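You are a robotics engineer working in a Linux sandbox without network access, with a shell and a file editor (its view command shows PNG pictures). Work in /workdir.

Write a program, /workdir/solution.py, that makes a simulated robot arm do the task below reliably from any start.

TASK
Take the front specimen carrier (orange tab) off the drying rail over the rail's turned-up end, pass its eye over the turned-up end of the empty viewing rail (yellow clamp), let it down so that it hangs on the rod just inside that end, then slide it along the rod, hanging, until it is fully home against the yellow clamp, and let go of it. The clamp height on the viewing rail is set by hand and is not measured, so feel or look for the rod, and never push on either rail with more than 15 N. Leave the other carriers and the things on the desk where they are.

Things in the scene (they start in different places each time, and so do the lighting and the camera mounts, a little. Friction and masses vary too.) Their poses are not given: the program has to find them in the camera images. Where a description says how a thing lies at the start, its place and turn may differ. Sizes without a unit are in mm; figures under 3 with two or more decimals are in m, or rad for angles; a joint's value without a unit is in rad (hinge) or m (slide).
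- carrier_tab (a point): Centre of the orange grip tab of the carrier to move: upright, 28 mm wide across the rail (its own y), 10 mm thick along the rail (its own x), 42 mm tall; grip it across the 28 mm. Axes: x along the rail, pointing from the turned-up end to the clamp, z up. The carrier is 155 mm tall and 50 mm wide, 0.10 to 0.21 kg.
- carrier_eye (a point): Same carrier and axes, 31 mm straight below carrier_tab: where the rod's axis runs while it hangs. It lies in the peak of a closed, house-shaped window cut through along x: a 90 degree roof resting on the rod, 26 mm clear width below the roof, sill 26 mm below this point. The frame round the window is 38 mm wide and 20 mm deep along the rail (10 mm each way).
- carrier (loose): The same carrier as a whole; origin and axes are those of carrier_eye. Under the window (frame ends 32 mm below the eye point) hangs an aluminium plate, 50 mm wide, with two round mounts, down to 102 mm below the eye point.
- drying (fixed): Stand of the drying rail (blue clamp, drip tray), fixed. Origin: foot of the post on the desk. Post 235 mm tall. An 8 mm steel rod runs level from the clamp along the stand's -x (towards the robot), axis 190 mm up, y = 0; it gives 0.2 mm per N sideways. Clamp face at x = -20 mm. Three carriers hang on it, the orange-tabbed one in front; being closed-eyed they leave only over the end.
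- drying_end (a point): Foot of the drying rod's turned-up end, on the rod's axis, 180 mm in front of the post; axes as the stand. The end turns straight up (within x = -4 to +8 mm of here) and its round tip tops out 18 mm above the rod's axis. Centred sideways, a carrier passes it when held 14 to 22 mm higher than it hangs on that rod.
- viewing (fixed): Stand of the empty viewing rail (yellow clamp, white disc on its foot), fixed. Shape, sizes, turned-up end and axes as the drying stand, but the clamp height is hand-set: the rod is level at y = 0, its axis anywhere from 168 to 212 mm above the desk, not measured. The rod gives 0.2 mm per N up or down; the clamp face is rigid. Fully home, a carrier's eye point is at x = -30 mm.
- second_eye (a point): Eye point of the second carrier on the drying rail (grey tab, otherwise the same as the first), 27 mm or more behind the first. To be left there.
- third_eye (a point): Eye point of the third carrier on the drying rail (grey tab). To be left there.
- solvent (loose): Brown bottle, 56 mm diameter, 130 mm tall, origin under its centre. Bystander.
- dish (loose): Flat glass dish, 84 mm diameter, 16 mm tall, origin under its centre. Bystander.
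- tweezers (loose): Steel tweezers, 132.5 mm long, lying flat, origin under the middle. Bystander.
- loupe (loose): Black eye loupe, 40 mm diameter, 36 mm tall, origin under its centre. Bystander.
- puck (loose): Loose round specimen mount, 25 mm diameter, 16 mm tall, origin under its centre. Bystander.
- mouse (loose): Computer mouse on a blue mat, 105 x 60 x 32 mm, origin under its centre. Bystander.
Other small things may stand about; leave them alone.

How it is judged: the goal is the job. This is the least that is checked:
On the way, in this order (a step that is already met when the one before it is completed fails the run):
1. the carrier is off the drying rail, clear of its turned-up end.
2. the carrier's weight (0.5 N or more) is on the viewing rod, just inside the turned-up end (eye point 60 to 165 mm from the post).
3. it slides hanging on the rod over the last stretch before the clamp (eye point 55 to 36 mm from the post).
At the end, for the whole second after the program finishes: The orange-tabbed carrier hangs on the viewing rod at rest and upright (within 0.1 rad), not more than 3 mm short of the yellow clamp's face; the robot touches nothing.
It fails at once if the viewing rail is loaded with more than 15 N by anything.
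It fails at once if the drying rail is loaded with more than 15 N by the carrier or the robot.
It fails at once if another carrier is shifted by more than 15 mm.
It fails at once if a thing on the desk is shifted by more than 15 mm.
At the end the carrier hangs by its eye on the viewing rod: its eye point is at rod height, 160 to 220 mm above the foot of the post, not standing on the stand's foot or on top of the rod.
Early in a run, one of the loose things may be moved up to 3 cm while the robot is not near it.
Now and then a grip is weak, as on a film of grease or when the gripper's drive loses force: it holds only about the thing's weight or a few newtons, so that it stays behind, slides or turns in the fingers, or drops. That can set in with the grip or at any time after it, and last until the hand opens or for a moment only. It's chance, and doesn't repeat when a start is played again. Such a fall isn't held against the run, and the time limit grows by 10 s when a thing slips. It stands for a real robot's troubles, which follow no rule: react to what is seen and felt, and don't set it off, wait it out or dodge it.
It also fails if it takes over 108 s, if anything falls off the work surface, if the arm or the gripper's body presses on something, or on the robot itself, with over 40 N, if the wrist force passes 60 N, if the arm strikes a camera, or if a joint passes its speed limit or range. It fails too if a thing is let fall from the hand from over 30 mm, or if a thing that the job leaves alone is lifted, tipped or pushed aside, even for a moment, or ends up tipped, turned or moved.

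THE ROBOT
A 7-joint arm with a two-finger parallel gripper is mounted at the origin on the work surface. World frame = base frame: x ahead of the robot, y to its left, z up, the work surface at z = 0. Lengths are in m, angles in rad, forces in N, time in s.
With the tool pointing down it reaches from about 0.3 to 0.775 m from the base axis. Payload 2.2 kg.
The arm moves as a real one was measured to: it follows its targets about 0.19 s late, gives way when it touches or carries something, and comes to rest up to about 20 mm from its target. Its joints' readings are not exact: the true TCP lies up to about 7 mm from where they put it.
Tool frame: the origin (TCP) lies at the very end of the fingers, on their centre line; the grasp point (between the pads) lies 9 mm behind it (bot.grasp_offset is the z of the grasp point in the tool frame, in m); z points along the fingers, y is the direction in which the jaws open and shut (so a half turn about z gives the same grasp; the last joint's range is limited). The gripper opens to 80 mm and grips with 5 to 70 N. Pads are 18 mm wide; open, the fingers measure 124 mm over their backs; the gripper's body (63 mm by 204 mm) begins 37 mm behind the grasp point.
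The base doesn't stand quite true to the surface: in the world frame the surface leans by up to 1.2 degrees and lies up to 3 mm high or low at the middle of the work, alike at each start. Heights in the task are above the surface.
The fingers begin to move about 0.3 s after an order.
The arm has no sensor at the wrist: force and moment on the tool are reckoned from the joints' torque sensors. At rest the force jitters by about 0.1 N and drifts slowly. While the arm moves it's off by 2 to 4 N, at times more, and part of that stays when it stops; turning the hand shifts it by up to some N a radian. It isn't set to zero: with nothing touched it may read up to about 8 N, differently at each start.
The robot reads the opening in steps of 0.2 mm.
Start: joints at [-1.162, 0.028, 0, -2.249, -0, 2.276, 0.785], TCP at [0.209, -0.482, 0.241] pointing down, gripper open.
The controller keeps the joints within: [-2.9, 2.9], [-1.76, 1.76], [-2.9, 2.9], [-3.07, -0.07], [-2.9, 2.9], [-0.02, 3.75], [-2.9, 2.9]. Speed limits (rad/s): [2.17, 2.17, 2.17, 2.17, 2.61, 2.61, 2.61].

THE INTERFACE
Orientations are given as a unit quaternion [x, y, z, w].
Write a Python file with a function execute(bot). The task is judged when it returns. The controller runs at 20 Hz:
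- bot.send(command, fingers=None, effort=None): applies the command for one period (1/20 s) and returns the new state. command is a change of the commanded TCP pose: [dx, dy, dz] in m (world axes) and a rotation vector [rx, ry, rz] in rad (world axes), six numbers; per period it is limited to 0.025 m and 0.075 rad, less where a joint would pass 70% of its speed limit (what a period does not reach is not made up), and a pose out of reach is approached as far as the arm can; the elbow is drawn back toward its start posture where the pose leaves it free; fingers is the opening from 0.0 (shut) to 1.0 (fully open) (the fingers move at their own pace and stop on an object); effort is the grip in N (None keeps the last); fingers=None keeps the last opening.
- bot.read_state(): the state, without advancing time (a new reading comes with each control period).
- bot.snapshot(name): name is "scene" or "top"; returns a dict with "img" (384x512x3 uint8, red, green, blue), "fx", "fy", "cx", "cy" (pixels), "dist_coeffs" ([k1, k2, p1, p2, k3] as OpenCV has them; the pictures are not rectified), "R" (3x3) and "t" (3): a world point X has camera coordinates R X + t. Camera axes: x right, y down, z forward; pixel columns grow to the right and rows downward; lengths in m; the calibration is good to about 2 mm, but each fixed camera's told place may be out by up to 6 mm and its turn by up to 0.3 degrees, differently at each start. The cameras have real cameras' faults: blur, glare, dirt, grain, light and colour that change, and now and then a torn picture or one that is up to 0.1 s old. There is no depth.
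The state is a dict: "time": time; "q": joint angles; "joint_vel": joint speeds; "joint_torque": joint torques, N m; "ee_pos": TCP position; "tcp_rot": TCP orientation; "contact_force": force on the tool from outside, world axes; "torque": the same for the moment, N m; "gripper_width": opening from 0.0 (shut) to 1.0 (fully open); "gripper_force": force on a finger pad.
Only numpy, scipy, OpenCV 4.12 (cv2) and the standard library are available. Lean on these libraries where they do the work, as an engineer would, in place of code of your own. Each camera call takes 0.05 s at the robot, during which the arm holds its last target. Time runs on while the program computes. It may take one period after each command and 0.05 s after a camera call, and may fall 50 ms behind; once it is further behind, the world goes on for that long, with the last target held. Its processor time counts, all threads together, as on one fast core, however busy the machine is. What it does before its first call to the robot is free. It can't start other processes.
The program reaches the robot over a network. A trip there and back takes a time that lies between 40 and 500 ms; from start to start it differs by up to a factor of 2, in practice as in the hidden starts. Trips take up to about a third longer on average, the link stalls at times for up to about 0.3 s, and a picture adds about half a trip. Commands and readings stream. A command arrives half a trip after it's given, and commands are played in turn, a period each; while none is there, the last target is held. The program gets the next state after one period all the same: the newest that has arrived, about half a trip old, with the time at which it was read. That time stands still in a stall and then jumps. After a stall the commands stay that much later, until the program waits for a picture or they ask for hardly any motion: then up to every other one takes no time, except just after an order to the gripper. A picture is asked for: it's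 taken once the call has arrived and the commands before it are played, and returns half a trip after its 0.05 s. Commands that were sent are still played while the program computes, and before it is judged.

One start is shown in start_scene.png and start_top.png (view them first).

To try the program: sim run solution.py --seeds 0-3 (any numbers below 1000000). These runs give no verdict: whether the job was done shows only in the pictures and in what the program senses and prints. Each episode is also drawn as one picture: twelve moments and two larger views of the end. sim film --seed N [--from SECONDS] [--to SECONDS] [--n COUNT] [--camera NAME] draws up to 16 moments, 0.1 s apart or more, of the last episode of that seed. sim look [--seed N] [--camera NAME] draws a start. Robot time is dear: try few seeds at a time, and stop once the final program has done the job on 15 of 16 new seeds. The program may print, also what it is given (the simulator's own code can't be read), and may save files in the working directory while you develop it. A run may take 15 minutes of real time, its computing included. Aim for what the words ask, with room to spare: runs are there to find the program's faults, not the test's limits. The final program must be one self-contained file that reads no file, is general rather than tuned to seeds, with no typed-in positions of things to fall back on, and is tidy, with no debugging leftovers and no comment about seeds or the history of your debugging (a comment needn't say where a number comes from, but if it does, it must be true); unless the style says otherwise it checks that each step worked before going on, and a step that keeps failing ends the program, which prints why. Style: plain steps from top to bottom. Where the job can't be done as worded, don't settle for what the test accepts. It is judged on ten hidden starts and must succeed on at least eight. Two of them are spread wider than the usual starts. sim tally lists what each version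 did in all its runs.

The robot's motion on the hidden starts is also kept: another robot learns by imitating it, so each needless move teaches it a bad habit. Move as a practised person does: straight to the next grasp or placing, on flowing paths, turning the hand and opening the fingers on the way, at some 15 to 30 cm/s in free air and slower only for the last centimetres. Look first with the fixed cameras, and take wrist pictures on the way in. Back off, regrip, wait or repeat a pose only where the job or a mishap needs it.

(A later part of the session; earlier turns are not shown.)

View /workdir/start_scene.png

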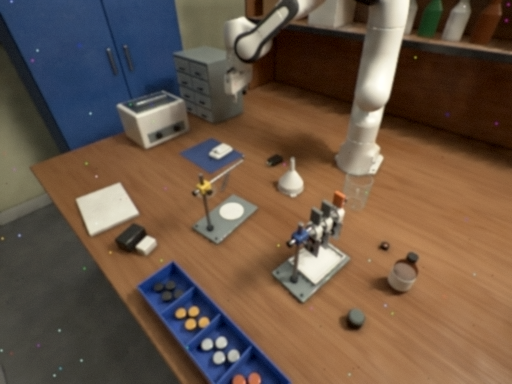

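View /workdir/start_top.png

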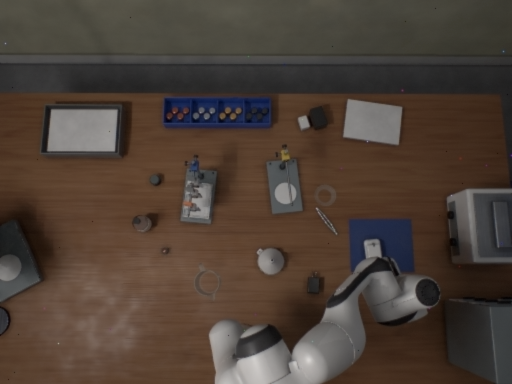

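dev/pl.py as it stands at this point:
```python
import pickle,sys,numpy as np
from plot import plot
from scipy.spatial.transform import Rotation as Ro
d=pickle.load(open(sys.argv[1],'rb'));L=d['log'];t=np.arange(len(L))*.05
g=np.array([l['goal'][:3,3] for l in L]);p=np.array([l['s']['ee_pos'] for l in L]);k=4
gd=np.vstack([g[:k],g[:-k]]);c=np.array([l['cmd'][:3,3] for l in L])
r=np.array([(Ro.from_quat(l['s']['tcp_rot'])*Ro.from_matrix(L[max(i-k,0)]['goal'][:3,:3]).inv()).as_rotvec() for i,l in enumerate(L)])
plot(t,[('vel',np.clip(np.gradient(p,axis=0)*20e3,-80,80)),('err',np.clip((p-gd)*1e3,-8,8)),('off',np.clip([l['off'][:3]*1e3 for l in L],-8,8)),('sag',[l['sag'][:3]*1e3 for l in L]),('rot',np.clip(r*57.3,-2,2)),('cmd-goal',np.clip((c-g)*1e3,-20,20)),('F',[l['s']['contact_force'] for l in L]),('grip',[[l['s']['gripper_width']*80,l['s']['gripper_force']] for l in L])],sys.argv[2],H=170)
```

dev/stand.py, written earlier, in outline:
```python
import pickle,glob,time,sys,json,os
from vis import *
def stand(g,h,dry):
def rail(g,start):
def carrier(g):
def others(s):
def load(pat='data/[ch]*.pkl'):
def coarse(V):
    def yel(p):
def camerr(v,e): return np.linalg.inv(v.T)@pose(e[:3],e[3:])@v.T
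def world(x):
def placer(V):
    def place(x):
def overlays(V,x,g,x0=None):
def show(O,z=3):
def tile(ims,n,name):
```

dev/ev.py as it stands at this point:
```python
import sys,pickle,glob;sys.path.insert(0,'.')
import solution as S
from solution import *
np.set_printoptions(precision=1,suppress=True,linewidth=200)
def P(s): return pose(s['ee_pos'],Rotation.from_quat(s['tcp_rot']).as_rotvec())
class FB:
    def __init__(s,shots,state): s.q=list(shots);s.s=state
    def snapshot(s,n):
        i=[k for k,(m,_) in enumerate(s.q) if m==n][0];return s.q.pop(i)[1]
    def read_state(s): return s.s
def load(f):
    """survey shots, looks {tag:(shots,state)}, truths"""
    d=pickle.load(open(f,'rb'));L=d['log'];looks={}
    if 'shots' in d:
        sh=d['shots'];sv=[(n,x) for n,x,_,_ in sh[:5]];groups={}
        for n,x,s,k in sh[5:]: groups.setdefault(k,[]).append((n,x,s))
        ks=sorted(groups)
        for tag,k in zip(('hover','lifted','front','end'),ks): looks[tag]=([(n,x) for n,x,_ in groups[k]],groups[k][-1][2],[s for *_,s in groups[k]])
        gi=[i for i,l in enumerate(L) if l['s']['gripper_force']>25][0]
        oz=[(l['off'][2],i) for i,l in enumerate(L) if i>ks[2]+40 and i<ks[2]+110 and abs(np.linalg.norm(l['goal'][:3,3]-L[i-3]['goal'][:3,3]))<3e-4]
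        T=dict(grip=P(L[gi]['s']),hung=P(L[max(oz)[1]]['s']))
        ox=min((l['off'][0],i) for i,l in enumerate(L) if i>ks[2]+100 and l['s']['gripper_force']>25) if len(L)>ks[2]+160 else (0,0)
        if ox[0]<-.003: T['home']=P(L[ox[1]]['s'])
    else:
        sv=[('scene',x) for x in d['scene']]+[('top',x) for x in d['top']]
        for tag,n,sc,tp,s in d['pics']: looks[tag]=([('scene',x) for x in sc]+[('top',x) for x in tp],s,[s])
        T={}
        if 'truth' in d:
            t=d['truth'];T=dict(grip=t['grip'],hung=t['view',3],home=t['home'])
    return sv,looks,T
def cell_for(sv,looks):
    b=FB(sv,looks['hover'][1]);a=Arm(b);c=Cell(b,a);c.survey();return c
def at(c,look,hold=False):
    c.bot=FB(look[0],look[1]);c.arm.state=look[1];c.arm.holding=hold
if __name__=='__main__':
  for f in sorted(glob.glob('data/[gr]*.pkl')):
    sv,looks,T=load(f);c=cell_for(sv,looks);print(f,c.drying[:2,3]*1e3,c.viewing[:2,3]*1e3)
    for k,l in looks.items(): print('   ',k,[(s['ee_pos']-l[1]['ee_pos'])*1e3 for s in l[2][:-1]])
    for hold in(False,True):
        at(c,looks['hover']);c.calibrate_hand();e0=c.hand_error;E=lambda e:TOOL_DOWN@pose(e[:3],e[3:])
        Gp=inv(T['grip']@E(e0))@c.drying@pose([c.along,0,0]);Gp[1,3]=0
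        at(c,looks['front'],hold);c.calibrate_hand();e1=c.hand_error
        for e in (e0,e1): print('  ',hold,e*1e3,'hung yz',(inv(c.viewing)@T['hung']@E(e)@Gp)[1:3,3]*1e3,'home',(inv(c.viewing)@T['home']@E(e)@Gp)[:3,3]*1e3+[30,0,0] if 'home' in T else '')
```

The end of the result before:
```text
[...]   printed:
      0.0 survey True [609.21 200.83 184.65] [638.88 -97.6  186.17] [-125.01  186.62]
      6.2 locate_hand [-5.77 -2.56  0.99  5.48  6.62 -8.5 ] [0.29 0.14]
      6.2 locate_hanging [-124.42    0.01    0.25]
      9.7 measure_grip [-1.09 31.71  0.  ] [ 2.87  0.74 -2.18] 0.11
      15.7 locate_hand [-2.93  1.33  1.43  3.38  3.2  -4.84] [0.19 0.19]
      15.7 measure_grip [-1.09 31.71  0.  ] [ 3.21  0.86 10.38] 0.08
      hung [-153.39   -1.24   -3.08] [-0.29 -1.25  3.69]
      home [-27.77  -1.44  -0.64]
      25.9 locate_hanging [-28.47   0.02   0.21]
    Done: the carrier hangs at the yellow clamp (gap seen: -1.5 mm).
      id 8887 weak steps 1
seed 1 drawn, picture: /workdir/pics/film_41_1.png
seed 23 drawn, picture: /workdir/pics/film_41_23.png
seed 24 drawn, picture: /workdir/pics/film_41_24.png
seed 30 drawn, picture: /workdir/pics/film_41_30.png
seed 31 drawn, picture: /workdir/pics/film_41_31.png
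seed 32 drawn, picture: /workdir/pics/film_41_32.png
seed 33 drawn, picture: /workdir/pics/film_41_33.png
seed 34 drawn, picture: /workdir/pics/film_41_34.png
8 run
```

```bash
cd /workdir; python3 dev/pl.py data/r7880.pkl z1.png; python3 - <<'E'
import pickle,numpy as np
np.set_printoptions(precision=1,suppress=True,linewidth=200)
for f in('6761','7880'):
    L=pickle.load(open('data/r%s.pkl'%f,'rb'))['log'];p=None
    for l in L:
        s=l['s'];v=(round(s['gripper_force']),round(s['gripper_width']*80))
        if v!=p and v[1]<31 and s['time']<30: print(f,round(s['time'],2),round(s['gripper_force'],1),round(s['gripper_width']*80,1))
        p=v
E
sim film --seed 33 --from 14 --to 29 --n 16
```

View /workdir/pics/film_41_33.png

```text
6761 8.52 7.4 28.0
6761 8.57 49.6 27.4
6761 8.72 37.5 27.4
6761 8.77 12.0 27.8
6761 8.82 10.3 27.8
6761 9.32 50.0 27.4
6761 11.28 0.0 28.2
6761 16.54 10.8 28.0
6761 16.59 49.5 27.4
6761 27.33 49.5 27.4
6761 27.48 49.5 27.4
6761 27.58 49.5 27.4
6761 29.28 49.5 27.4
7880 7.83 0.9 28.0
7880 7.88 49.9 27.4
7880 27.22 22.8 27.6
7880 27.27 0.0 30.1
picture: /workdir/pics/part_0_33.png
```

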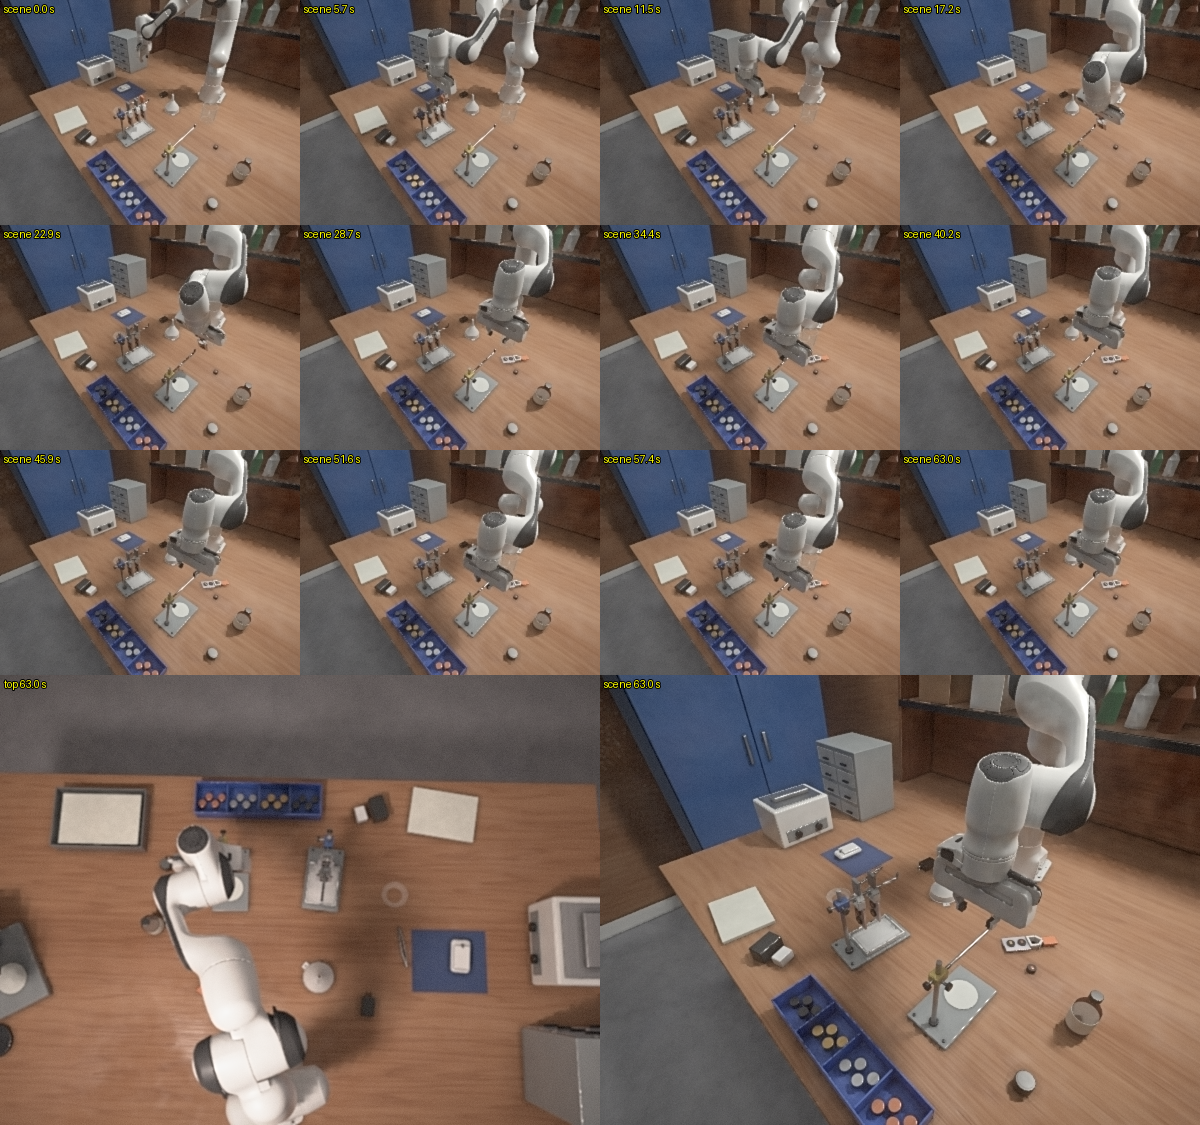

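```bash
cd /workdir; cat > dev/ov.py <<'E'
from ev import *
from stand import tile
LAST=[]
_c=Overlay.compare
def rec(self,poses,tw,eb):
    self.poses=poses
    if self not in LAST: LAST.append(self)
    return _c(self,poses,tw,eb)
Overlay.compare=rec
def pic(o,z=6):
    o.draw(o.poses);ch=[];rs=[]
    for i,(c,_) in enumerate(CHANNELS):
        cov=cv2.GaussianBlur(o.cover,(0,0),o.view.blur[i]);A=o.detail(cov);y=o.detail(o.patch[...,c]-o.behind[...,c]*cov[...,:1]);t=o.trust[i,o.used,None]
        col=np.linalg.solve((A*t).T@A+o.alike,(A*t).T@y);m=cov@col+o.behind[...,c]*cov[...,:1];m+=(o.patch[...,c]-m).reshape(o.h*o.w,-1)[o.used].mean(0);ch.append(m)
        R=np.zeros((o.h*o.w,len(c)));R[o.used]=(y-A@col)*3;rs.append(R.reshape(o.h,o.w,-1))
    g=200/np.percentile(o.patch[...,0],99)
    im=np.hstack([o.patch*g,np.dstack(ch)*g,np.dstack(rs)*g+[128,0,0]])@inv(BRIGHTNESS_AND_COLOUR)
    return cv2.resize(im,None,fx=z,fy=z,interpolation=cv2.INTER_CUBIC)
def truegrip(c,T):
    h=T['grip']@TOOL_DOWN@pose(c.hand_error[:3],c.hand_error[3:]);p=apply(inv(c.drying)@h,[0,0,PAD]);return np.array([p[0]-c.along,p[2],0])
if __name__=='__main__':
    ims=[]
    for a in sys.argv[1:]:
        f,tag=a.split(':');sv,looks,T=load(f'data/{f}.pkl');c=cell_for(sv,looks);at(c,looks['hover']);c.calibrate_hand();c.grip=truegrip(c,T)
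        at(c,looks[tag],True);sc=c.calibrate_hand() if tag=='front' else c.look('scene')
        r=c.measure_grip(sc,tag=='lifted');print(a,(r[0]-c.grip)*1e3,r[1:]);ims.append(pic(LAST[-1],4))
    tile(ims,1,'z1.png')
E
sed -i 's/oz=\[(l/oz=[(0,0)]+[(l/; s/if i>ks\[2\]+40/if len(ks)>2 and i>ks[2]+40/' dev/ev.py
export OMP_NUM_THREADS=1 OPENBLAS_NUM_THREADS=1; python3 dev/ov.py r7880:front r4075:front r7942:lifted r6761:lifted
```

View /workdir/z1.png

```text
r7880:front [  1.21  13.18 118.4 ] (np.float32(0.23295593),)
r4075:front [ -0.07  22.33 370.1 ] (np.float32(0.096930705),)
r7942:lifted [-0.34  7.63 77.78] (np.float32(0.5367859),)
r6761:lifted [  0.74   8.27 -38.81] (np.float32(0.4435385),)
```

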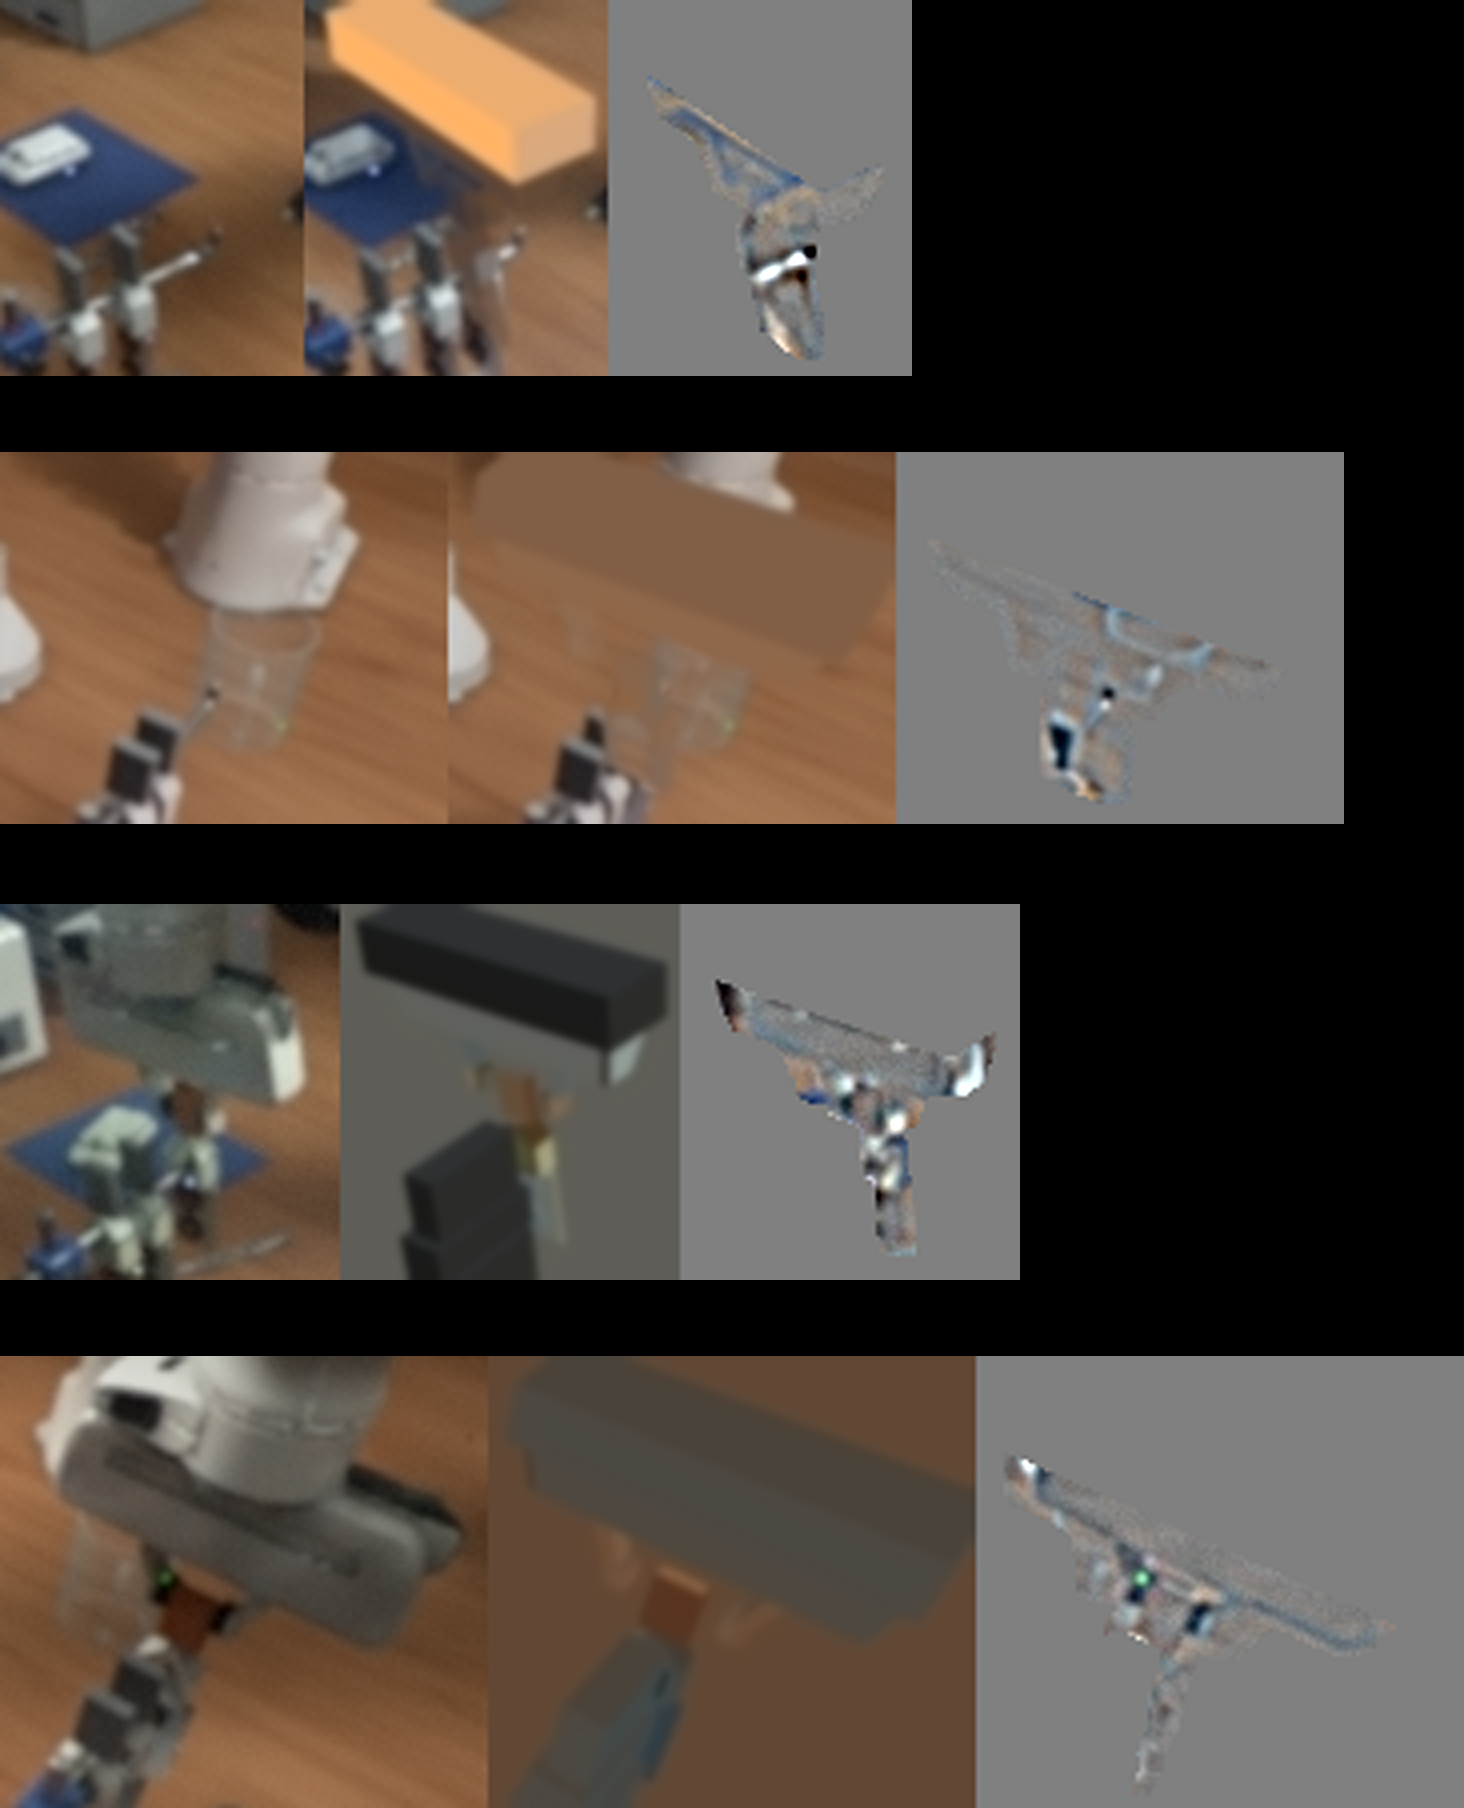

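```bash
cd /workdir; sed -i 's/c.bot=FB(look\[0\],look\[1\]);/c.bot=c.arm.bot=FB(look[0]*3,look[1]);/' dev/ev.py
export OMP_NUM_THREADS=1 OPENBLAS_NUM_THREADS=1; python3 dev/ov.py r7880:front r4075:front r7942:lifted r6761:lifted
```

View /workdir/z1.png

```text
r7880:front [   0.7     4.67 -433.59] (np.float32(0.2803563),)
r4075:front [ 2.53  4.92 11.97] (np.float32(0.06477184),)
r7942:lifted [  0.55   4.18 -48.01] (np.float32(0.22251259),)
r6761:lifted [-0.25 14.79 22.39] (np.float32(0.14437649),)
```

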